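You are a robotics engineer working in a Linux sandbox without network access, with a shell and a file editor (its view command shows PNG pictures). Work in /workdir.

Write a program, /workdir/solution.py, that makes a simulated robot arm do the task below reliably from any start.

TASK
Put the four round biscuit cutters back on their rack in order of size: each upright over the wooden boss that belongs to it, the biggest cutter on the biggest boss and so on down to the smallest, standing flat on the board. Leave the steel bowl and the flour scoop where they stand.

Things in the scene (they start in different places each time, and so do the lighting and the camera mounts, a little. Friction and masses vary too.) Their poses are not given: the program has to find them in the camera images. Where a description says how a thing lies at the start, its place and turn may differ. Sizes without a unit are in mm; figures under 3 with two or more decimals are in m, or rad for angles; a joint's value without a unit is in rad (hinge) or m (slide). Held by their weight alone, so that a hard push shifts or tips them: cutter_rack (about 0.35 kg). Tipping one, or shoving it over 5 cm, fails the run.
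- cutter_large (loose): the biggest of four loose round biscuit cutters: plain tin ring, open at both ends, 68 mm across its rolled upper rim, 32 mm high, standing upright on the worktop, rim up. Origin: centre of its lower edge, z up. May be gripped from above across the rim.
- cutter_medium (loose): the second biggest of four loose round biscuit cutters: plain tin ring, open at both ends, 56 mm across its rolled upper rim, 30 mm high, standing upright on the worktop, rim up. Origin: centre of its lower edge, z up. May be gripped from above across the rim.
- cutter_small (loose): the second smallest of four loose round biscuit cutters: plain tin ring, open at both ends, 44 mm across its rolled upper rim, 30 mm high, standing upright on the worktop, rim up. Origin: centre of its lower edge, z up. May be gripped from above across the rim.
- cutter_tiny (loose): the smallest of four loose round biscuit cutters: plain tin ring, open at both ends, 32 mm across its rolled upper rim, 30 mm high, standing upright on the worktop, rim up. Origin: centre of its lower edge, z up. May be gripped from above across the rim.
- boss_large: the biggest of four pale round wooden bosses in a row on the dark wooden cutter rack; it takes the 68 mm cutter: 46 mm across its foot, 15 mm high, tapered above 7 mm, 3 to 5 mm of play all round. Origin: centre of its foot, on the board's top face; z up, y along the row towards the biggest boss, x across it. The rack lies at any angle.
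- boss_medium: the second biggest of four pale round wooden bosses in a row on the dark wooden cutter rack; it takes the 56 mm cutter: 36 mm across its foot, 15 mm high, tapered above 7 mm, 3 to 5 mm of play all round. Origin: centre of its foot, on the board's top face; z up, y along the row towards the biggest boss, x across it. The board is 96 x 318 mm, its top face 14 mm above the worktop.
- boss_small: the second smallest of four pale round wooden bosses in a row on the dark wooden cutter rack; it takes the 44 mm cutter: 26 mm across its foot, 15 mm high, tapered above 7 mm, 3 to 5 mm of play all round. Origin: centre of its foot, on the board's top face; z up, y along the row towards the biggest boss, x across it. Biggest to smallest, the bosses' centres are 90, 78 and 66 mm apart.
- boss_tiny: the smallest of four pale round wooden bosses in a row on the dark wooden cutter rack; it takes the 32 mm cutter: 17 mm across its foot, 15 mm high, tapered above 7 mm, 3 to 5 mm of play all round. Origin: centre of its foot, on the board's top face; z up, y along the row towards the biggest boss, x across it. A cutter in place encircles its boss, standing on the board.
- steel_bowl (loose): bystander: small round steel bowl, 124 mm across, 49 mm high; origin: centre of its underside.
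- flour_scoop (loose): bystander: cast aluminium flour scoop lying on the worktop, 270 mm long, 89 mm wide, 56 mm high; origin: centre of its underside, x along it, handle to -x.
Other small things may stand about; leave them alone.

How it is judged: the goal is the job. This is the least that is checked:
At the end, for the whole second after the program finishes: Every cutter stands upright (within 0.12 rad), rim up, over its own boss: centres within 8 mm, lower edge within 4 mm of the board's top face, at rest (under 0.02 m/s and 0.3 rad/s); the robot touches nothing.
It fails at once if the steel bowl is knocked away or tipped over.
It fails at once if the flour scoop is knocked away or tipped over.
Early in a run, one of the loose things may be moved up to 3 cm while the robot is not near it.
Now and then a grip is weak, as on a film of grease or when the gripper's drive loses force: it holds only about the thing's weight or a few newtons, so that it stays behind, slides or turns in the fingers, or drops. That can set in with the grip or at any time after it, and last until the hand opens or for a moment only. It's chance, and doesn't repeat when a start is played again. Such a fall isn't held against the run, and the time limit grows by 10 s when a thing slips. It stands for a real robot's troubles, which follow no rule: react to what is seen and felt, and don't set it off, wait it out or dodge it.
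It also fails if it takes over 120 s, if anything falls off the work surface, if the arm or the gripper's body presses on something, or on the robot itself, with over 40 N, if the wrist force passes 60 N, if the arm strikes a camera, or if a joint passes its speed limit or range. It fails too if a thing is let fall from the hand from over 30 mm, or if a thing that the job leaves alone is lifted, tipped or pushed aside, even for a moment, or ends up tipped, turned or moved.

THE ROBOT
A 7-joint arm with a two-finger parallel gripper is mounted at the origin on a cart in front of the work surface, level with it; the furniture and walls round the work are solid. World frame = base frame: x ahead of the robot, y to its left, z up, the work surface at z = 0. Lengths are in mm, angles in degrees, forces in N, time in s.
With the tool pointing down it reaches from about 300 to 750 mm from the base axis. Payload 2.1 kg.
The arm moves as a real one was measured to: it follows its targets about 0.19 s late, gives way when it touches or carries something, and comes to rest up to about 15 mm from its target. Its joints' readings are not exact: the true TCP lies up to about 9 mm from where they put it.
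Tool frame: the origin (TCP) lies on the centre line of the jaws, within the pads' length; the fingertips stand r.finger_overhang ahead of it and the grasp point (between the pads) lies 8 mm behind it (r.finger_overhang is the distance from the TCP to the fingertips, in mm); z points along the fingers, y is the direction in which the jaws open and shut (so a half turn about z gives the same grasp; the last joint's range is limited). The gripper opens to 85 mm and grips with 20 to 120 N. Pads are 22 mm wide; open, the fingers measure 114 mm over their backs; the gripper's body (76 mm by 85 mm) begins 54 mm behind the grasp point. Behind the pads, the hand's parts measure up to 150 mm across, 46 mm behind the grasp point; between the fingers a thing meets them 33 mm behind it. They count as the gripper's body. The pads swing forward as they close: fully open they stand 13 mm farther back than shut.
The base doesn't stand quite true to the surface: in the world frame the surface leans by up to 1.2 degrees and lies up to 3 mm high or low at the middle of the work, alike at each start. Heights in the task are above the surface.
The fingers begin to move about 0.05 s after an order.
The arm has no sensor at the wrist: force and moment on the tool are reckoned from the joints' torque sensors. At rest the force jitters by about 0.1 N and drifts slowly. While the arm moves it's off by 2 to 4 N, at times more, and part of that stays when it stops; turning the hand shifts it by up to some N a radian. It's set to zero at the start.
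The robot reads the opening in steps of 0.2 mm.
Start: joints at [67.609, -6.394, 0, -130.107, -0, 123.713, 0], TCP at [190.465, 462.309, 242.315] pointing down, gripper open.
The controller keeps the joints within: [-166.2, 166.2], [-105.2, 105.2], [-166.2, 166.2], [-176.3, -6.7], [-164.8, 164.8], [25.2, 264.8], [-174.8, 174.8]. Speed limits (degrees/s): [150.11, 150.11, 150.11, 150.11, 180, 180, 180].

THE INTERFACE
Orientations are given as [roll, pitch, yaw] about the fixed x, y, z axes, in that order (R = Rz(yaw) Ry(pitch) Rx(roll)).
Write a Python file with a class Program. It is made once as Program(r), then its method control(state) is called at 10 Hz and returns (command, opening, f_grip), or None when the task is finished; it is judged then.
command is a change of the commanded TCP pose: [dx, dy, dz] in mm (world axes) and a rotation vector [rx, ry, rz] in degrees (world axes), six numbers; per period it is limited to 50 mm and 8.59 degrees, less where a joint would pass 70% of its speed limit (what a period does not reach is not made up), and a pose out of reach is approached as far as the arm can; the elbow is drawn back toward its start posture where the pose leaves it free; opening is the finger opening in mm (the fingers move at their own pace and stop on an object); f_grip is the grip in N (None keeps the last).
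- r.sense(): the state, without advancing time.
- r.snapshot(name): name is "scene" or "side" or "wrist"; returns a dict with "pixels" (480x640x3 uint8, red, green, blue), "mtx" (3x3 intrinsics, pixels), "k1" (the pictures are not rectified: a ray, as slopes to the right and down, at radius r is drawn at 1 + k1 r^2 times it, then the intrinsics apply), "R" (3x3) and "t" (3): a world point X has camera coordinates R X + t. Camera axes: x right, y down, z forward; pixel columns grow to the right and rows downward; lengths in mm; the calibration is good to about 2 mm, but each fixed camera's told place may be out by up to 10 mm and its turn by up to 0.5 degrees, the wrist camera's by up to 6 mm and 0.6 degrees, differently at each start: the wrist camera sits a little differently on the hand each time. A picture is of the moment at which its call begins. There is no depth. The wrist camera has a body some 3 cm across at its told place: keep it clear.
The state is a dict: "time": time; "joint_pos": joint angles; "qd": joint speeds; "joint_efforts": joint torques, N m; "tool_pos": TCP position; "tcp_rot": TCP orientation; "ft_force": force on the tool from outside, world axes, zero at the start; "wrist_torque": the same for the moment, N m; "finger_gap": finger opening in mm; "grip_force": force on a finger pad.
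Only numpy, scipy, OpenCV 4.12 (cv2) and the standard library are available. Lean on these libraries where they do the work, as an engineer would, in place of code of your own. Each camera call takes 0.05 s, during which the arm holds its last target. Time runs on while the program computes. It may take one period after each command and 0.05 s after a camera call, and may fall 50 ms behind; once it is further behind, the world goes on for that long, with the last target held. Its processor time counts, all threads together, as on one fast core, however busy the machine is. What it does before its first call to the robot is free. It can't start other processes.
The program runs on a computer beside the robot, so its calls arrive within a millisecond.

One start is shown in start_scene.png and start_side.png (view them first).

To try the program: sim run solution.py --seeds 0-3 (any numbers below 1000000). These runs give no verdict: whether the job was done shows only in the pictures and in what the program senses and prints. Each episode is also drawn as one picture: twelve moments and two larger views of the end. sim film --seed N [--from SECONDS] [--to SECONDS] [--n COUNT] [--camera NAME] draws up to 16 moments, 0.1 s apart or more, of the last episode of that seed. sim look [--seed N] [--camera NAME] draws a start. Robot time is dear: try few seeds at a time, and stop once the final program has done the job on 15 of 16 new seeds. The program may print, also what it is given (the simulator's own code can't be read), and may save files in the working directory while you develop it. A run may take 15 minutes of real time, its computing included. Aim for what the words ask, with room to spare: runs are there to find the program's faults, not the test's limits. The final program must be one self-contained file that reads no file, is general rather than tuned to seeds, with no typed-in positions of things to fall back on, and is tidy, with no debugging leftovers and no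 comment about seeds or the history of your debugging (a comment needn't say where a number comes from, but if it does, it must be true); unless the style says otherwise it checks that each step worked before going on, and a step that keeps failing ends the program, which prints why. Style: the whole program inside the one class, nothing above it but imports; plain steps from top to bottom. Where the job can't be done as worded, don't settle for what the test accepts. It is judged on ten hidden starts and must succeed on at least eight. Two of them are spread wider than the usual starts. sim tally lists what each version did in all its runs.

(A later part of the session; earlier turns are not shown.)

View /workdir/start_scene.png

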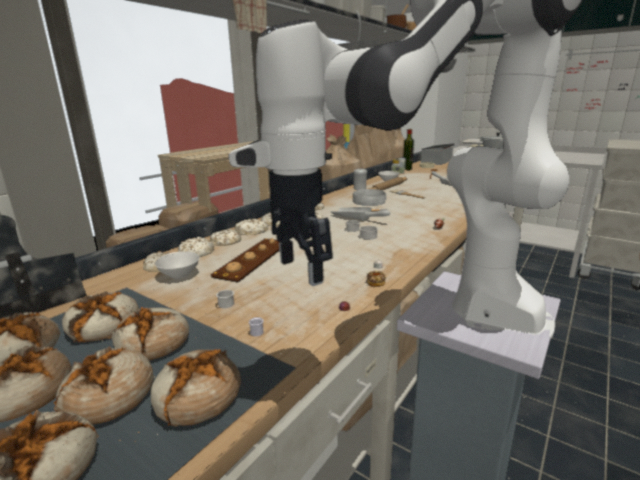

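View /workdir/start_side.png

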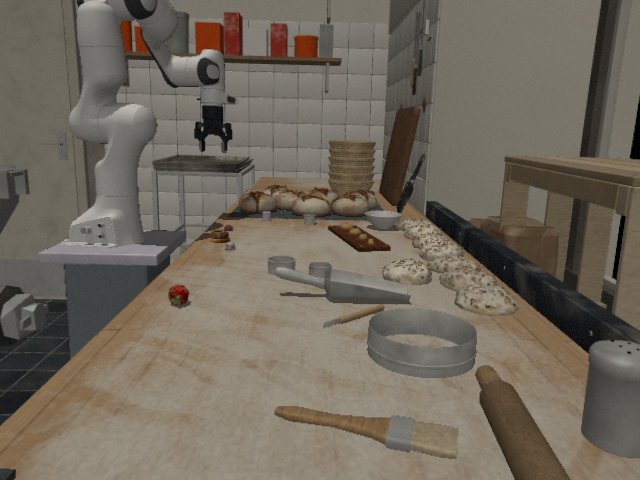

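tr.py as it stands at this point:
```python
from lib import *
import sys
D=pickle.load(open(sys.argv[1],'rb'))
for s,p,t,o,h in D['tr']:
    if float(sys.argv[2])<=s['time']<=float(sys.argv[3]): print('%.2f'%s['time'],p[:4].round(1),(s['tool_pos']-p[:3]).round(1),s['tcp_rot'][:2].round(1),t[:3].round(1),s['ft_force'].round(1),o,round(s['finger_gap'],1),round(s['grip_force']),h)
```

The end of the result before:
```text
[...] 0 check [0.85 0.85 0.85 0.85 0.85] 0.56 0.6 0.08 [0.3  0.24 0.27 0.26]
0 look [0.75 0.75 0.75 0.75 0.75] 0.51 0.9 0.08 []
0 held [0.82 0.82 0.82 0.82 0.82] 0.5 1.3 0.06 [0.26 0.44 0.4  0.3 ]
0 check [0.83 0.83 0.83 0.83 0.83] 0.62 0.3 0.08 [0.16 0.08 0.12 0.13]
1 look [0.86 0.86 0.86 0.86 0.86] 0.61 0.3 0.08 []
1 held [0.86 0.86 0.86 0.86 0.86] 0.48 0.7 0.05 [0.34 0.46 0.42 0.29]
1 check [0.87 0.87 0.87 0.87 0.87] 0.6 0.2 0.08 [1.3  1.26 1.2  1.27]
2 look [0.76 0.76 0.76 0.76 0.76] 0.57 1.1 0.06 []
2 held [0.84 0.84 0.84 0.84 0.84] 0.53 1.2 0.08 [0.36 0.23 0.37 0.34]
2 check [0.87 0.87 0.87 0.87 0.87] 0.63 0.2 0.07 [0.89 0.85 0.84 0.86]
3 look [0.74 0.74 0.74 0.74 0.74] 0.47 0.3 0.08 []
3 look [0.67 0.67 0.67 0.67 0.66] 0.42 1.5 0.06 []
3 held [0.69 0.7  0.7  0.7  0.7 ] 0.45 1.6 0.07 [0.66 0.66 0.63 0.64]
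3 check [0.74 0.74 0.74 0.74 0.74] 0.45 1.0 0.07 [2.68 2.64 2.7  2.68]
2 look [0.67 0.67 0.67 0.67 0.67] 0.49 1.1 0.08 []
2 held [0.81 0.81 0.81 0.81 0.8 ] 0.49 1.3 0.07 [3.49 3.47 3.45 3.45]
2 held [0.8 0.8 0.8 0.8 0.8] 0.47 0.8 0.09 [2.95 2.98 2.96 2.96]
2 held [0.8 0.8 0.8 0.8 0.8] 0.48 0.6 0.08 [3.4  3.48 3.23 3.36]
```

```bash
cd /workdir; cat solution.py wrap.py > dev.py; sim run dev.py --seeds 4-7 | grep -v -e flip -e found
```

```text
seed 4: ran (59.23 s, 2.77 s of it while the program computed)
  peaks (forces smoothed over 0.04 s; joint_speed as a share of its limit): {'wrist_N': 8.92, 'joint_speed': 0.39}
  printed:
    7.1 mount 0.81 [1.9 0.5 5.5]
    7.1 rack0 0.64 [562.9 -49.2  10.7]
    11.4 look 0 0.75 [ 555.9 -367.6   -4.4] [-4.7  4.9 -4.7] 1.21 -73.61
    14.0 gripped [-1.7  1.2 15.2] 65.62 44.34
    16.7 held 0.85 [-2.   0.8 13.9] 1.38
    16.7 rack 0.77 [ 612.7 -136.7    9.4] [-2.6  6.9 -1.3]
    19.6 down [ 1.5 -0.8  0.9] [2.1 4.5 3.1]
    21.9 look 0 0.84 [ 614.6 -139.4    9.9] [ 0.4 -1.9 -0.4] 0.9 -60.58
    21.9 rack 0.81 [ 613.1 -137.7    9.9] [ 0.4 -1.   0.4]
    21.9 seated? [ 1.5 -1.7  0.1] 0.9
    23.6 look 1 0.82 [484.  224.3   0.1] [-5.5  5.3  3.5] 0.28 -60.89
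    26.5 gripped [-0.9  3.3 14.9] 53.61 42.0
    29.6 held 0.87 [-2.6  0.1 13.8] 0.44
    29.6 rack 0.74 [569.9 -57.5  10.9] [0.8 1.8 1. ]
    31.6 down [0.1 0.6 0.6] [0.9 3.7 6.2]
    33.4 look 1 0.87 [571.2 -58.8  11.3] [ 1.2 -1.9 -0.2] 0.92 -60.61
    33.4 rack 0.83 [570.2 -58.2  10.2] [ 0.4 -0.7 -0.7]
    33.4 seated? [ 0.9 -0.7  1.1] 0.92
    35.7 look 2 0.79 [618.9 210.3  -2.6] [-5.8  3.1 -0.8] 0.18 13.34
    38.4 gripped [-1.1  0.2 18.5] 41.61 40.45
    41.2 held 0.86 [-0.9  0.2 17.4] 0.61
    41.2 rack 0.78 [532.9  11.3  12.6] [0.9 1.5 2.3]
    43.9 down [ 1.5 -0.2 -0.2] [2.  4.2 1.9]
    45.6 look 2 0.87 [535.2   9.8  12.2] [ 0.9 -1.4 -0.2] 0.6 -60.53
    45.6 rack 0.83 [533.1  10.9  11.9] [ 0.3 -0.4 -0.7]
    45.6 seated? [ 2.1 -1.1  0.3] 0.6
    47.0 look 3 0.72 [ 436.6 -213.9   -3.7] [-6.5  7.1  0. ] 1.35 -61.51
    49.6 gripped [-2.3  2.3 18.6] 28.57 39.37
    52.8 held 0.68 [-3.1  0.3 17.4] 1.43
    52.8 rack 0.75 [501.3  70.1  12.8] [0.5 1.7 0.9]
    55.6 down [-1.1  0.3 -0.7] [2.2 4.  1.9]
    57.8 look 3 0.84 [501.   69.1  12.2] [ 0.9 -1.3  0.1] 0.61 -60.5
    57.8 rack 0.63 [502.   69.1  12.4] [ 0.7 -1.  -0.4]
    57.8 seated? [-0.9 -0.  -0.2] 0.61
    All four cutters are on their bosses.
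    d/r_211200.pkl
seed 5: ran (58.48 s, 2.63 s of it while the program computed)
  peaks (forces smoothed over 0.04 s; joint_speed as a share of its limit): {'wrist_N': 7.85, 'joint_speed': 0.53}
  printed:
    7.1 mount 0.81 [-1.3 -0.9  3.4]
    7.1 rack0 0.69 [567.8 118.7  13.4]
    10.5 look 0 0.79 [ 448.9 -330.    -3. ] [-0.6  6.1 -0.6] 1.03 33.22
    13.1 gripped [-2.3 -3.1 14.7] 65.83 44.38
    16.9 held 0.84 [-0.4 -0.2 13.6] 1.46
    16.9 rack 0.75 [668.2 145.4  10.9] [-5.   3.  -2.5]
    19.7 down [-5.4 -1.6  0.4] [ 1.  -1.3  8.2]
    21.5 look 0 0.86 [664.6 142.6  11.2] [ 1.9 -1.2 -0.1] 0.64 13.04
    21.5 rack 0.78 [668.8 144.8  10.9] [ 0.6 -0.5 -0. ]
    21.5 seated? [-4.1 -2.2  0.4] 0.64
    23.2 look 1 0.77 [ 496.  -243.8   -3.3] [3.4 6.8 3.1] 0.77 13.03
    26.5 gripped [-2.9 -1.9 15. ] 53.41 41.95
    30.0 held 0.86 [-2.1  0.2 13.7] 1.02
    30.0 rack 0.74 [580.2 126.6  11.8] [-0.9  2.1  1. ]
    32.6 down [-2.1 -0.   0.4] [-1.3 -3.1 16.9]
    34.4 look 1 0.87 [580.1 125.5  12.5] [ 2.1 -1.   0.3] 0.29 13.13
    34.4 rack 0.82 [580.7 126.   11.1] [ 0.5 -0.6 -0.8]
    34.4 seated? [-0.5 -0.4  1.5] 0.29
    35.7 look 2 0.83 [398.6 301.2   1.6] [-7.2  3.9  1.3] 0.27 1.23
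    38.6 gripped [-2.5  1.7 16.2] 41.61 40.43
    41.3 held 0.86 [-3.5 -0.3 15.4] 0.99
    41.3 rack 0.76 [503.9 110.   13.7] [-0.8  1.7  2.7]
    43.4 down [ 1.4  0.5 -0.3] [ 1.1 -0.9  2.4]
    45.2 look 2 0.86 [506.3 109.6  13.1] [ 1.  -0.9 -0.3] 0.44 13.22
    45.2 rack 0.8 [504.3 109.5  12.5] [ 0.4 -0.5 -1.2]
    45.2 seated? [2.  0.1 0.6] 0.44
    47.1 look 3 0.8 [645.8 299.2  -2.7] [-2.1  3.1  4.7] 0.55 14.56
    49.6 gripped [-0.5 -0.1 17.1] 28.57 39.39
    52.4 held 0.67 [-0.7  0.  16.2] 1.08
    52.4 rack 0.72 [439.5  96.5  14.3] [-0.6  2.1  1.8]
    55.3 down [ 1.4  0.1 -0.9] [ 1.4 -1.8  2.7]
    57.1 look 3 0.83 [442.   95.7  12.9] [ 1.2 -0.9 -0.5] 0.66 13.14
    57.1 rack 0.62 [440.3  96.   13.3] [ 0.8 -0.5 -1. ]
    57.1 seated? [ 1.8 -0.3 -0.4] 0.66
    All four cutters are on their bosses.
    d/r_211107.pkl
seed 6: ran (62.38 s, 3.23 s of it while the program computed)
  peaks (forces smoothed over 0.04 s; joint_speed as a share of its limit): {'wrist_N': 8.27, 'joint_speed': 0.34}
  printed:
    7.1 mount 0.79 [ 2.9 -1.2 -3.6]
    7.1 rack0 0.67 [559.8 -15.4  12.5]
    11.5 look 0 0.82 [ 513.2 -399.    -4.4] [ 1.2  6.1 -0.2] 0.89 46.64
    14.1 gripped [-0.5 -2.9 15.1] 65.62 44.34
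    17.9 held 0.85 [ 1.  -0.5 13.3] 0.98
    17.9 rack 0.77 [632.9  65.2  10.8] [-3.5  4.5 -1.8]
    20.7 down [-4.3 -0.1 -0.8] [-0.  -1.1  1.8]
    23.0 look 0 0.88 [630.8  63.1  11.4] [ 2.2 -2.1  1.4] 0.49 45.06
    23.0 rack 0.81 [633.7  64.6  11. ] [ 0.8 -0.7  0.3]
    23.0 seated? [-2.9 -1.5  0.3] 0.49
    24.7 look 1 0.78 [ 436.  -263.6   -2.4] [2.6 7.3 3. ] 0.67 43.0
    27.6 gripped [-1.5 -3.2 14.4] 53.61 41.98
    30.7 held 0.86 [-0.4 -0.2 13.5] 0.74
    30.7 rack 0.77 [568.3   2.6  11.6] [-1.8  1.7  0.5]
    33.6 down [-1.9  0.3  0.2] [ 0.1 -0.9  3.7]
    35.9 look 1 0.89 [567.7   1.4  11.8] [ 1.2 -1.5  0.1] 0.37 45.11
    35.9 rack 0.86 [568.9   1.8  10.4] [ 0.6 -0.8 -1.2]
    35.9 seated? [-1.3 -0.4  1.4] 0.37
    37.7 look 2 0.79 [639.9 224.6  -2.4] [-5.   3.2 -1.4] 0.23 28.95
    40.4 gripped [-1.2 -0.  18.8] 41.61 40.42
    43.4 held 0.86 [-0.8 -0.1 17.6] 0.49
    43.4 rack 0.77 [512.4 -52.1  12.6] [-1.4  1.4  2.1]
    46.1 down [ 0.5  0.1 -2.6] [-0.2 -0.2  1.1]
    48.0 look 2 0.87 [513.9 -53.2  12.1] [ 0.9 -1.3  2.2] 0.43 45.16
    48.0 rack 0.81 [512.7 -52.7  11.6] [ 0.3 -0.6 -0.9]
    48.0 seated? [ 1.1 -0.6  0.5] 0.43
    49.9 look 3 0.79 [350.5 255.7   1.5] [-1.9  5.8 10.8] 0.27 105.33
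    52.6 gripped [-0.6 -2.4 17.4] 27.94 39.34
    55.9 held 0.63 [-1.4  0.8 18.6] 2.33
    55.9 rack 0.75 [465.2 -98.3  12.7] [-1.   1.2  1.1]
    58.7 down [-2.9  0.5  0. ] [-1.1 -0.2  2.8]
    60.9 look 3 0.81 [463.  -99.3  11.9] [ 0.8 -1.5 -0.8] 1.09 45.11
    60.9 rack 0.63 [465.8 -98.3  12. ] [ 0.6 -0.  -0.7]
    60.9 seated? [-2.7 -1.  -0. ] 1.09
    All four cutters are on their bosses.
    d/r_211491.pkl
seed 7: ran (64.49 s, 2.84 s of it while the program computed)
  peaks (forces smoothed over 0.04 s; joint_speed as a share of its limit): {'wrist_N': 8.66, 'joint_speed': 0.52}
  printed:
    7.1 mount 0.8 [ 3.   2.2 -0.8]
    7.1 rack0 0.63 [588.6 111.6  15.7]
    12.1 look 0 0.79 [323.  276.4   3.3] [-6.   5.4  4.6] 0.85 59.49
    14.8 gripped [-2.3 -1.6 13.8] 65.62 44.35
    18.2 held 0.83 [-1.4 -0.5 12.9] 1.24
    18.2 rack 0.72 [688.3  95.7  10.7] [-6.9  1.1 -5. ]
    21.1 down [-4.8 -0.5  0.9] [-2.1 -1.9  2.1]
    23.4 look 0 0.85 [685.2  93.6  10.9] [ 1.8 -1.6 -0.8] 0.32 -8.58
    23.4 rack 0.76 [689.1  95.6  10.5] [ 0.8 -0.1 -0.2]
    23.4 seated? [-3.9 -2.   0.3] 0.32
    25.4 look 1 0.79 [582.4 334.   -0.4] [-7.4  0.4 -3.8] 0.45 -60.51
    28.1 gripped [ 0.4  2.1 16.6] 53.2 41.93
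    30.8 held 0.85 [-2.   0.1 14.9] 0.11
    30.8 rack 0.71 [599.5 111.7  11.6] [-0.6  2.6  1.1]
    33.6 down [ 1.  -0.7  0.5] [-1.  -2.5  1.9]
    36.0 look 1 0.86 [602.6 109.9  11.9] [ 2.1 -1.  -0.2] 0.19 -8.5
    36.0 rack 0.78 [600.2 110.9  10.6] [ 0.7 -0.7 -1. ]
    36.0 seated? [ 2.4 -1.   1.3] 0.19
    38.5 look 2 0.67 [ 483.8 -398.7   -4.1] [-0.8  5.7  3. ] 0.7 -14.84
    41.2 gripped [-1.2 -0.6 18.8] 41.61 40.4
    45.4 held 0.84 [-1.5  1.  18.5] 2.77
    45.4 rack 0.73 [522.2 125.1  12.9] [-0.8  2.5  2.2]
    48.4 down [-3.3 -0.8 -2.4] [-0.7 -2.   0.4]
    50.6 look 2 0.85 [521.3 124.4  13.5] [2.3 0.1 3. ] 0.09 -8.47
    50.6 rack 0.78 [523.1 124.5  12.3] [ 0.9 -0.6 -0.5]
    50.6 seated? [-1.8 -0.1  1.1] 0.09
    52.8 look 3 0.7 [ 596.4 -229.8   -5.7] [-4.9  3.2 -1.4] 0.76 -6.18
    55.4 gripped [-1.4 -0.4 20.3] 28.36 39.38
    58.7 held 0.61 [-1.3  0.3 18.9] 1.57
    58.7 rack 0.72 [457.2 136.4  13.9] [-0.6  2.1  1.5]
    61.2 down [ 1.6 -0.  -0.2] [-2.  -3.4  2.1]
    63.0 look 3 0.78 [460.3 135.6  13.7] [ 1.5 -0.8  0.1] 0.56 -8.62
    63.0 rack 0.59 [458.2 135.7  13.5] [ 1.  -0.7 -0.4]
    63.0 seated? [ 2.1 -0.1  0.2] 0.56
    All four cutters are on their bosses.
    d/r_211514.pkl
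seed 4 drawn, picture: /workdir/pics/film_19_4.png
seed 5 drawn, picture: /workdir/pics/film_19_5.png
seed 6 drawn, picture: /workdir/pics/film_19_6.png
seed 7 drawn, picture: /workdir/pics/film_19_7.png
4 run
```

```bash
cd /workdir; python3 tr.py d/r_211107.pkl 16.3 20.2 | cut -c1-125;echo;  python3 tr.py d/r_211514.pkl 18 21.2 | cut -c1-125; echo;  python3 tr.py d/r_211514.pkl 45.2 48.5 | cut -c1-125
```

```text
16.37 [675.5 142.9  66.1  12.7] [-5.1  6.2 11.1] [-178.9   -0.9] [ 3.1 -3.   1.1] [ 2.3 -0.8 -0.8] 0.0 65.8 44 0
16.47 [675.5 142.9  64.1  12.7] [-3.7  3.   9. ] [-179.    -0.8] [ 4.1 -3.7  1.9] [ 3.5 -1.1  0.4] 0.0 65.8 44 0
16.57 [675.5 142.9  64.1  12.7] [-2.3 -0.6  4.6] [-179.2   -0.5] [ 4.6 -3.6  2.2] [ 2.5  0.1 -0. ] 0.0 65.8 44 0
16.67 [675.5 142.9  64.1  12.7] [-1.  -2.9  0.9] [-179.4   -0.3] [ 4.9 -2.9  2.5] [1.6 0.4 0. ] 0.0 65.8 44 0
16.77 [675.5 142.9  64.1  12.7] [ 0.1 -3.5 -1. ] [-179.5   -0.1] [ 4.9 -2.   2.8] [ 1.4 -2.1  1. ] 0.0 65.8 44 0
16.87 [674.7 143.2  62.   12.7] [ 1.8 -3.   0.8] [-179.7   -0. ] [ 4.6 -1.3  3.1] [ 0.6 -1.5  1.2] 0.0 65.8 44 0
17.09 [673.2 143.7  57.9  12.8] [ 4.2 -0.4  6.6] [-180.    0.] [ 4.1 -1.4  3. ] [ 1.  -1.6 -0.2] 0.0 65.8 44 0
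17.19 [670.9 144.5  51.7  12.9] [ 6.3 -0.7 12.8] [180.   0.] [ 3.7 -1.6  2.9] [ 1.5 -1.2  0. ] 0.0 65.8 44 0
17.29 [669.4 145.   47.6  13. ] [ 7.2 -0.9 15.4] [179.9   0.2] [ 3.2 -1.9  2.6] [ 1.9 -0.7  0.2] 0.0 65.8 44 0
17.39 [668.6 145.3  45.5  13. ] [ 6.5 -0.9 14. ] [179.9   0.4] [ 2.8 -2.   2.2] [ 2.  -1.2 -0. ] 0.0 65.8 44 0
17.49 [668.6 145.3  45.5  13. ] [ 4.2 -0.6  9.1] [179.9   0.9] [ 2.3 -2.1  1.5] [ 2.2 -0.6 -0.7] 0.0 65.8 44 0
17.59 [668.6 145.3  45.5  13. ] [ 1.5 -0.5  4.2] [179.8   1.3] [ 2.1 -2.   1. ] [ 1.9 -0.5 -1. ] 0.0 65.8 44 0
17.69 [668.6 145.3  45.5  13. ] [ 0.3 -0.5  1.2] [179.8   1.4] [ 2.  -1.9  0.7] [ 2.3 -0.7 -0.8] 0.0 65.8 44 0
17.79 [668.6 145.3  45.5  13. ] [ 0.2 -0.6 -0.3] [179.8   1.2] [ 2.  -1.8  0.7] [ 2.4 -1.1 -0.5] 0.0 65.8 44 0
17.89 [668.6 145.3  45.5  13. ] [ 0.9 -0.6 -1.2] [179.7   0.9] [ 1.8 -1.6  1.1] [ 2.7 -1.2 -1. ] 0.0 65.8 44 0
17.99 [668.6 145.3  45.5  13. ] [ 1.5 -0.6 -2.2] [179.7   0.5] [ 1.4 -1.5  1.6] [ 3.3 -0.6 -0.9] 0.0 65.8 44 0
18.09 [668.6 145.3  45.5  13. ] [ 2.  -0.5 -3. ] [179.7   0.3] [ 0.9 -1.3  2.3] [ 2.4 -1.9 -0.8] 0.0 65.8 44 0
18.19 [668.6 145.3  45.5  13. ] [ 2.3 -0.4 -3.6] [179.7   0.1] [ 0.3 -1.2  3.3] [ 1.4 -1.4 -0.1] 0.0 65.8 44 0
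18.29 [668.6 145.3  45.5  13. ] [ 2.4 -0.2 -4. ] [179.7  -0. ] [-0.3 -1.2  4.3] [ 1.7 -1.3  0.1] 0.0 65.8 44 0
18.39 [668.6 145.3  45.5  13. ] [ 2.6 -0.1 -4.2] [179.7  -0.1] [-0.9 -1.1  5.3] [ 1.6 -1.   0.1] 0.0 65.8 44 0
18.49 [668.6 145.3  45.5  13. ] [ 2.6 -0.  -4.2] [179.7  -0.1] [-1.6 -1.1  6.4] [ 1.8 -1.  -0. ] 0.0 65.8 44 0
18.59 [668.6 145.3  45.5  13. ] [ 2.4 -0.  -3.6] [179.7  -0.1] [-2.2 -1.1  7.3] [ 1.9 -0.6 -0. ] 0.0 65.8 44 0
18.69 [668.6 145.3  42.1  13. ] [ 2.3 -0.1  0.7] [179.7  -0.2] [-2.8 -1.1  7.9] [ 1.4 -0.8 -0.2] 0.0 65.8 44 0
18.79 [668.6 145.3  38.6  13. ] [ 2.  -0.2  5.3] [179.7  -0.2] [-3.2 -1.1  8.3] [ 2.1 -1.4 -0.5] 0.0 65.8 44 0
18.89 [668.6 145.3  35.2  13. ] [ 1.3 -0.3  9.1] [179.7  -0.2] [-3.6 -1.   8.6] [ 2.6 -0.9 -0.1] 0.0 65.8 44 0
18.99 [668.6 145.3  31.8  13. ] [ 0.1 -0.6 11.4] [179.7  -0.1] [-3.6 -0.8  8.4] [ 2.1 -1.1  0.1] 0.0 65.8 44 0
19.09 [668.6 145.3  28.3  13. ] [-1.4 -1.  12.9] [179.7   0. ] [-3.2 -0.6  7.7] [ 2.1 -1.1 -0. ] 0.0 65.8 44 0
19.19 [668.6 145.3  24.9  13. ] [-2.8 -1.4 14.4] [179.7   0.1] [-2.5 -0.2  6.7] [ 1.4 -0.1  0.5] 0.0 65.8 44 0
19.29 [668.6 145.3  21.5  13. ] [-4.1 -1.7 16. ] [179.7   0.1] [-1.5  0.2  5.3] [ 2.3 -0.5  0.2] 0.0 65.8 44 0
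19.39 [668.6 145.3  21.5  13. ] [-4.9 -1.8 13.7] [179.7   0.1] [-0.3  0.6  3.5] [ 3.1 -0.5  0.1] 0.0 65.8 44 0
19.49 [668.6 145.3  21.5  13. ] [-5.  -1.8 10.4] [179.7   0.1] [1.  1.1 1.8] [ 2.7 -1.   0.7] 0.0 65.8 44 0
19.59 [668.6 145.3  21.5  13. ] [-5.3 -1.7  6.4] [179.8   0.1] [2.3 1.5 0.2] [ 2.9 -0.8  0.8] 0.0 65.8 44 0
19.69 [663.2 143.7  24.9  13. ] [0. 0. 0.] [179.8   0.1] [2.3 1.5 0.2] [ 1.  -1.3  8.2] 85.0 65.8 45 None
19.79 [663.2 143.7  24.9  13. ] [0.7 0.2 0.3] [179.9  -0. ] [2.1 1.4 0.1] [ 3.2 -0.7  1.7] 85.0 71.4 0 None
19.89 [663.2 143.7  24.9  13. ] [ 0.7  0.3 -0.1] [179.9  -0. ] [1.9 1.3 0.1] [ 2.4 -1.1  1.2] 85.0 84.2 0 None
19.99 [663.2 143.7  24.9  13. ] [ 0.8  0.4 -0.1] [179.9  -0.1] [1.8 1.3 0.2] [ 2.7 -1.3  1.3] 85.0 85.1 0 None
20.09 [663.2 143.7  29.1  13. ] [ 0.8  0.3 -4.3] [180.   -0.1] [1.6 1.2 0.2] [ 2.5 -1.1  1. ] 85.0 85.1 0 None
20.19 [663.2 143.7  37.6  13. ] [  0.8   0.3 -12.7] [180.   -0.1] [1.3 1.1 0.2] [ 2.6 -0.9  1.3] 85.0 85.1 0 None

18.09 [697.5  94.2  65.5  -9.1] [-0.5  2.4 -0.8] [179.9  -0.2] [4.2 3.4 2.9] [-1.  -2.4  0.4] 0.0 65.6 44 0
18.19 [696.6  94.3  63.1  -9. ] [1.4 2.6 1.4] [-179.9   -0. ] [4.  2.8 3.1] [-1.2 -2.7 -0. ] 0.0 65.6 44 0
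18.40 [694.8  94.5  58.5  -8.9] [4.6 1.5 7.6] [-179.6    0.1] [3.6 2.3 3. ] [-1.1 -2.7  0.1] 0.0 65.6 44 0
18.50 [692.2  94.7  51.5  -8.7] [ 7.2  1.1 14.4] [-179.4    0.2] [3.1 1.9 2.9] [-1.  -2.3 -0.2] 0.0 65.6 44 0
18.60 [690.5  94.9  46.9  -8.6] [ 8.2  1.4 17.3] [-179.3    0.3] [2.6 1.4 2.6] [-0.9 -3.4  0.2] 0.0 65.6 44 0
18.70 [689.6  95.   44.6  -8.6] [ 7.4  1.9 15.7] [-179.4    0.7] [2.  0.8 2.1] [-0.3 -2.3  0.7] 0.0 65.6 44 0
18.80 [689.6  95.   44.6  -8.6] [ 4.1  1.9 10. ] [-179.6    1.2] [1.7 0.2 1.4] [ 0.6 -1.2 -0.1] 0.0 65.6 44 0
18.90 [689.6  95.   44.6  -8.6] [1.3 1.6 4.6] [-179.8    1.5] [ 1.6 -0.2  0.8] [-0.7 -2.4 -0.3] 0.0 65.6 44 0
19.00 [689.6  95.   44.6  -8.6] [0.1 1.1 1. ] [180.    1.4] [ 1.5 -0.4  0.6] [-0.6 -2.6 -1.6] 0.0 65.6 44 0
19.10 [689.6  95.   44.6  -8.6] [ 0.1  0.6 -0.8] [179.9   1.1] [ 1.5 -0.6  0.8] [ 0.1 -2.9 -1. ] 0.0 65.6 44 0
19.20 [689.6  95.   44.6  -8.6] [ 0.8  0.2 -1.9] [179.9   0.8] [ 1.3 -0.6  1.2] [ 0.1 -2.1 -1.2] 0.0 65.6 44 0
19.30 [689.6  95.   44.6  -8.6] [ 1.5 -0.1 -2.9] [179.9   0.4] [ 0.9 -0.6  1.9] [ 0.2 -1.4 -0.7] 0.0 65.6 44 0
19.40 [689.6  95.   44.6  -8.6] [ 2.1 -0.2 -3.6] [179.9   0.2] [ 0.4 -0.6  2.9] [-0.4 -1.5 -0.3] 0.0 65.6 44 0
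19.50 [689.6  95.   44.6  -8.6] [ 2.5 -0.3 -4.2] [179.9   0. ] [-0.2 -0.5  3.9] [-0.2 -1.5 -1. ] 0.0 65.6 44 0
19.60 [689.6  95.   44.6  -8.6] [ 2.7 -0.2 -4.5] [179.9  -0.1] [-0.9 -0.5  5. ] [-0.8 -1.3 -0.9] 0.0 65.6 44 0
19.70 [689.6  95.   44.6  -8.6] [ 2.8 -0.1 -4.5] [179.9  -0.1] [-1.6 -0.4  6.2] [-0.8 -1.3 -0.9] 0.0 65.6 44 0
19.80 [689.6  95.   44.6  -8.6] [ 2.6  0.  -4. ] [180.   -0.2] [-2.2 -0.5  7.2] [-0.6 -1.2 -1.4] 0.0 65.6 44 0
19.90 [689.6  95.   44.6  -8.6] [ 2.3  0.1 -2.9] [180.   -0.2] [-2.8 -0.5  7.9] [-0.8 -1.5 -1.1] 0.0 65.6 44 0
20.00 [689.6  95.   41.1  -8.6] [1.9 0.2 1.8] [-180.    -0.2] [-3.3 -0.5  8.3] [-1.  -1.7 -0.8] 0.0 65.6 44 0
20.10 [689.6  95.   37.7  -8.6] [1.5 0.2 6.4] [-179.9   -0.2] [-3.7 -0.6  8.4] [ 0.1 -1.6 -0.8] 0.0 65.6 44 0
20.20 [689.6  95.   34.3  -8.6] [ 0.7  0.2 10. ] [-179.9   -0.2] [-3.9 -0.6  8.5] [ 0.  -1.6  0.1] 0.0 65.6 44 0
20.30 [689.6  95.   30.8  -8.6] [-0.6  0.  12. ] [-179.9   -0. ] [-3.7 -0.6  8.1] [ 0.6 -1.4 -0.7] 0.0 65.6 44 0
20.40 [689.6  95.   27.4  -8.6] [-2.2 -0.2 13.5] [-180.     0.1] [-3.1 -0.6  7.3] [-0.3 -2.1 -0.2] 0.0 65.6 44 0
20.50 [689.6  95.   24.   -8.6] [-3.7 -0.4 14.9] [-180.     0.2] [-2.2 -0.5  6.1] [ 0.  -2.   0.7] 0.0 65.6 44 0
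20.60 [689.6  95.   20.6  -8.6] [-4.9 -0.5 16.3] [-180.     0.2] [-1.  -0.4  4.6] [-0.2 -2.1  0.9] 0.0 65.6 44 0
20.70 [689.6  95.   20.6  -8.6] [-5.4 -0.5 13.8] [-180.     0.2] [ 0.4 -0.2  2.9] [-0.8 -2.3  0.8] 0.0 65.6 44 0
20.80 [689.6  95.   20.6  -8.6] [-5.5 -0.5 10.1] [-180.     0.1] [ 1.7 -0.1  1.2] [-0.3 -1.5  0.5] 0.0 65.6 44 0
20.90 [689.6  95.   20.6  -8.6] [-5.7 -0.6  5.8] [180.    0.1] [ 3.2  0.  -0.2] [-0.3 -1.4  0.2] 0.0 65.6 44 0
21.00 [689.6  95.   20.6  -8.6] [-5.3 -0.6  4. ] [179.9   0. ] [ 4.5  0.2 -1.2] [-0.5 -1.4  1.2] 0.0 65.6 44 0
21.10 [689.6  95.   20.6  -8.6] [-4.9 -0.5  3.9] [179.9  -0. ] [ 5.7  0.3 -2.2] [-2.1 -1.9  2.1] 85.0 65.6 44 None
21.20 [689.6  95.   20.6  -8.6] [-4.5 -0.5  3.5] [180.  -0.] [ 6.8  0.5 -3.1] [-1.3 -2.6  1.5] 85.0 71.4 0 None

45.25 [524.3 122.4  65.4  -8.6] [ 1.1 -0.3 -0.9] [179.9   0.3] [8.6 1.5 0. ] [-1.  -3.2 -1.3] 0.0 42.4 13 2
45.35 [524.2 122.8  64.   -8.5] [1.7 0.2 0.7] [179.9   0.1] [8.2 1.4 0.2] [-0.4 -2.3 -0.5] 0.0 42.4 13 2
45.65 [524.1 123.5  61.1  -8.5] [ 2.4 -0.3  3.7] [179.8  -0.1] [7.6 1.1 0.4] [-0.2 -2.3 -0.6] 0.0 42.4 13 2
45.75 [524.  124.7  56.7  -8.5] [ 2.8 -1.6  8. ] [179.8  -0.1] [6.9 1.  0.6] [-0.4 -1.8 -1.1] 0.0 42.4 13 2
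45.85 [523.9 125.4  53.8  -8.5] [ 3.1 -2.4 10.5] [179.8  -0.2] [6.2 0.9 0.5] [-0.5 -2.6  0.3] 0.0 42.4 13 2
45.95 [523.9 125.8  52.4  -8.5] [ 3.3 -2.2 10. ] [179.8  -0.2] [5.5 0.9 0.2] [-0.2 -2.5 -0.5] 0.0 42.4 13 2
46.05 [523.9 125.8  52.4  -8.5] [ 3.  -1.5  6.7] [179.7  -0.2] [ 4.8  1.  -0.4] [-0.5 -2.3 -0.4] 0.0 42.4 13 2
46.15 [523.9 125.8  52.4  -8.5] [ 2.4 -0.8  3.2] [179.7  -0.2] [ 4.2  1.1 -0.9] [-0.4 -2.3 -0.1] 0.0 42.4 13 2
46.25 [523.9 125.8  52.4  -8.5] [ 1.9 -0.5  0.5] [179.7  -0.1] [ 3.7  1.2 -1. ] [-0.3 -2.1 -0.7] 0.0 42.4 13 2
46.35 [523.9 125.8  52.4  -8.5] [ 1.8 -0.6 -0.8] [179.6  -0.1] [ 3.2  1.3 -0.8] [-0.9 -1.9 -0.9] 0.0 42.4 13 2
46.45 [523.9 125.8  52.4  -8.5] [ 1.8 -0.9 -1.1] [179.6  -0.1] [ 2.8  1.6 -0.5] [-0.7 -2.3 -0.6] 0.0 42.4 13 2
46.55 [523.9 125.8  52.4  -8.5] [ 2.  -1.  -1.1] [179.6  -0.1] [ 2.3  1.8 -0.2] [-0.4 -2.4 -0.8] 0.0 42.4 13 2
46.65 [523.9 125.8  52.4  -8.5] [ 2.  -1.  -1.1] [179.6  -0.1] [1.8 2.1 0. ] [-0.4 -2.4 -1. ] 0.0 42.4 13 2
46.75 [523.9 125.8  52.4  -8.5] [ 2.  -0.7 -1.1] [179.7  -0.1] [1.3 2.2 0.3] [-0.4 -2.4 -1. ] 0.0 42.4 13 2
46.85 [523.9 125.8  52.4  -8.5] [ 1.8 -0.2 -1.2] [179.7  -0.1] [0.8 2.3 0.6] [-0.8 -2.3 -0.8] 0.0 42.4 13 2
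46.95 [523.9 125.8  52.4  -8.5] [ 1.5  0.2 -1.4] [179.8  -0. ] [0.5 2.2 1. ] [-0.7 -2.4 -1. ] 0.0 42.4 13 2
47.05 [523.9 125.8  52.4  -8.5] [ 1.2  0.5 -1.6] [179.9  -0. ] [0.1 2.1 1.4] [-0.8 -2.4 -1.2] 0.0 42.4 13 2
47.15 [523.9 125.8  52.4  -8.5] [ 1.   0.7 -1.8] [179.9   0. ] [-0.1  1.9  1.8] [-0.7 -2.  -0.5] 0.0 42.4 13 2
47.25 [523.9 125.8  48.9  -8.5] [0.8 0.8 1.5] [179.9   0. ] [-0.3  1.7  2.3] [-0.5 -2.2 -0.4] 0.0 42.4 13 2
47.35 [523.9 125.8  45.5  -8.5] [0.7 0.8 4.9] [180.   0.] [-0.5  1.5  2.8] [-0.6 -2.3 -0.1] 0.0 42.4 13 2
47.45 [523.9 125.8  42.1  -8.5] [0.5 0.7 7.9] [180.   0.] [-0.6  1.4  3.4] [-0.3 -2.4 -0.5] 0.0 42.4 13 2
47.55 [523.9 125.8  38.6  -8.5] [-0.2  0.4 10.5] [180.   -0.1] [-0.6  1.2  3.3] [ 0.3 -1.7 -0.5] 0.0 42.4 13 2
47.65 [523.9 125.8  35.2  -8.5] [-1.2  0.  12.6] [180.   -0.1] [-0.3  1.2  2.7] [ 0.4 -1.6 -0.7] 0.0 42.4 13 2
47.75 [523.9 125.8  31.8  -8.5] [-1.9 -0.3 14.1] [-180.    -0.1] [0.2 1.3 1.8] [ 0.8 -2.  -0.3] 0.0 42.4 13 2
47.85 [523.9 125.8  28.4  -8.5] [-2.3 -0.5 14.7] [-180.    -0.1] [0.8 1.4 0.7] [-0.1 -1.5  0.1] 0.0 42.4 13 2
47.95 [523.9 125.8  28.4  -8.5] [-2.5 -0.6 10.8] [-180.    -0.1] [ 1.4  1.6 -0.3] [-1.6 -2.   1.3] 0.0 42.4 13 2
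48.05 [523.9 125.8  28.4  -8.5] [-2.9 -0.7  6.2] [-179.9   -0.1] [ 2.1  1.7 -1. ] [-0.1 -1.6  0. ] 0.0 42.4 13 2
48.15 [523.9 125.8  28.4  -8.5] [-3.5 -0.9  2.2] [-179.9   -0. ] [ 3.   2.  -1.5] [-1.1 -1.3  1.2] 0.0 42.4 14 2
48.25 [523.9 125.8  28.4  -8.5] [-3.4 -0.8  0.7] [-179.9   -0. ] [ 3.8  2.2 -1.7] [-1.  -2.1  1.1] 0.0 42.4 14 2
48.35 [523.9 125.8  28.4  -8.5] [-3.3 -0.8  0.6] [-179.9   -0.1] [ 4.7  2.4 -1.8] [-0.7 -2.   0.4] 64.0 42.4 14 None
48.45 [523.9 125.8  28.4  -8.5] [-3.1 -0.8  0.5] [-179.9   -0.1] [ 5.4  2.6 -2. ] [-0.4 -1.9 -0.2] 64.0 48.2 0 None
```

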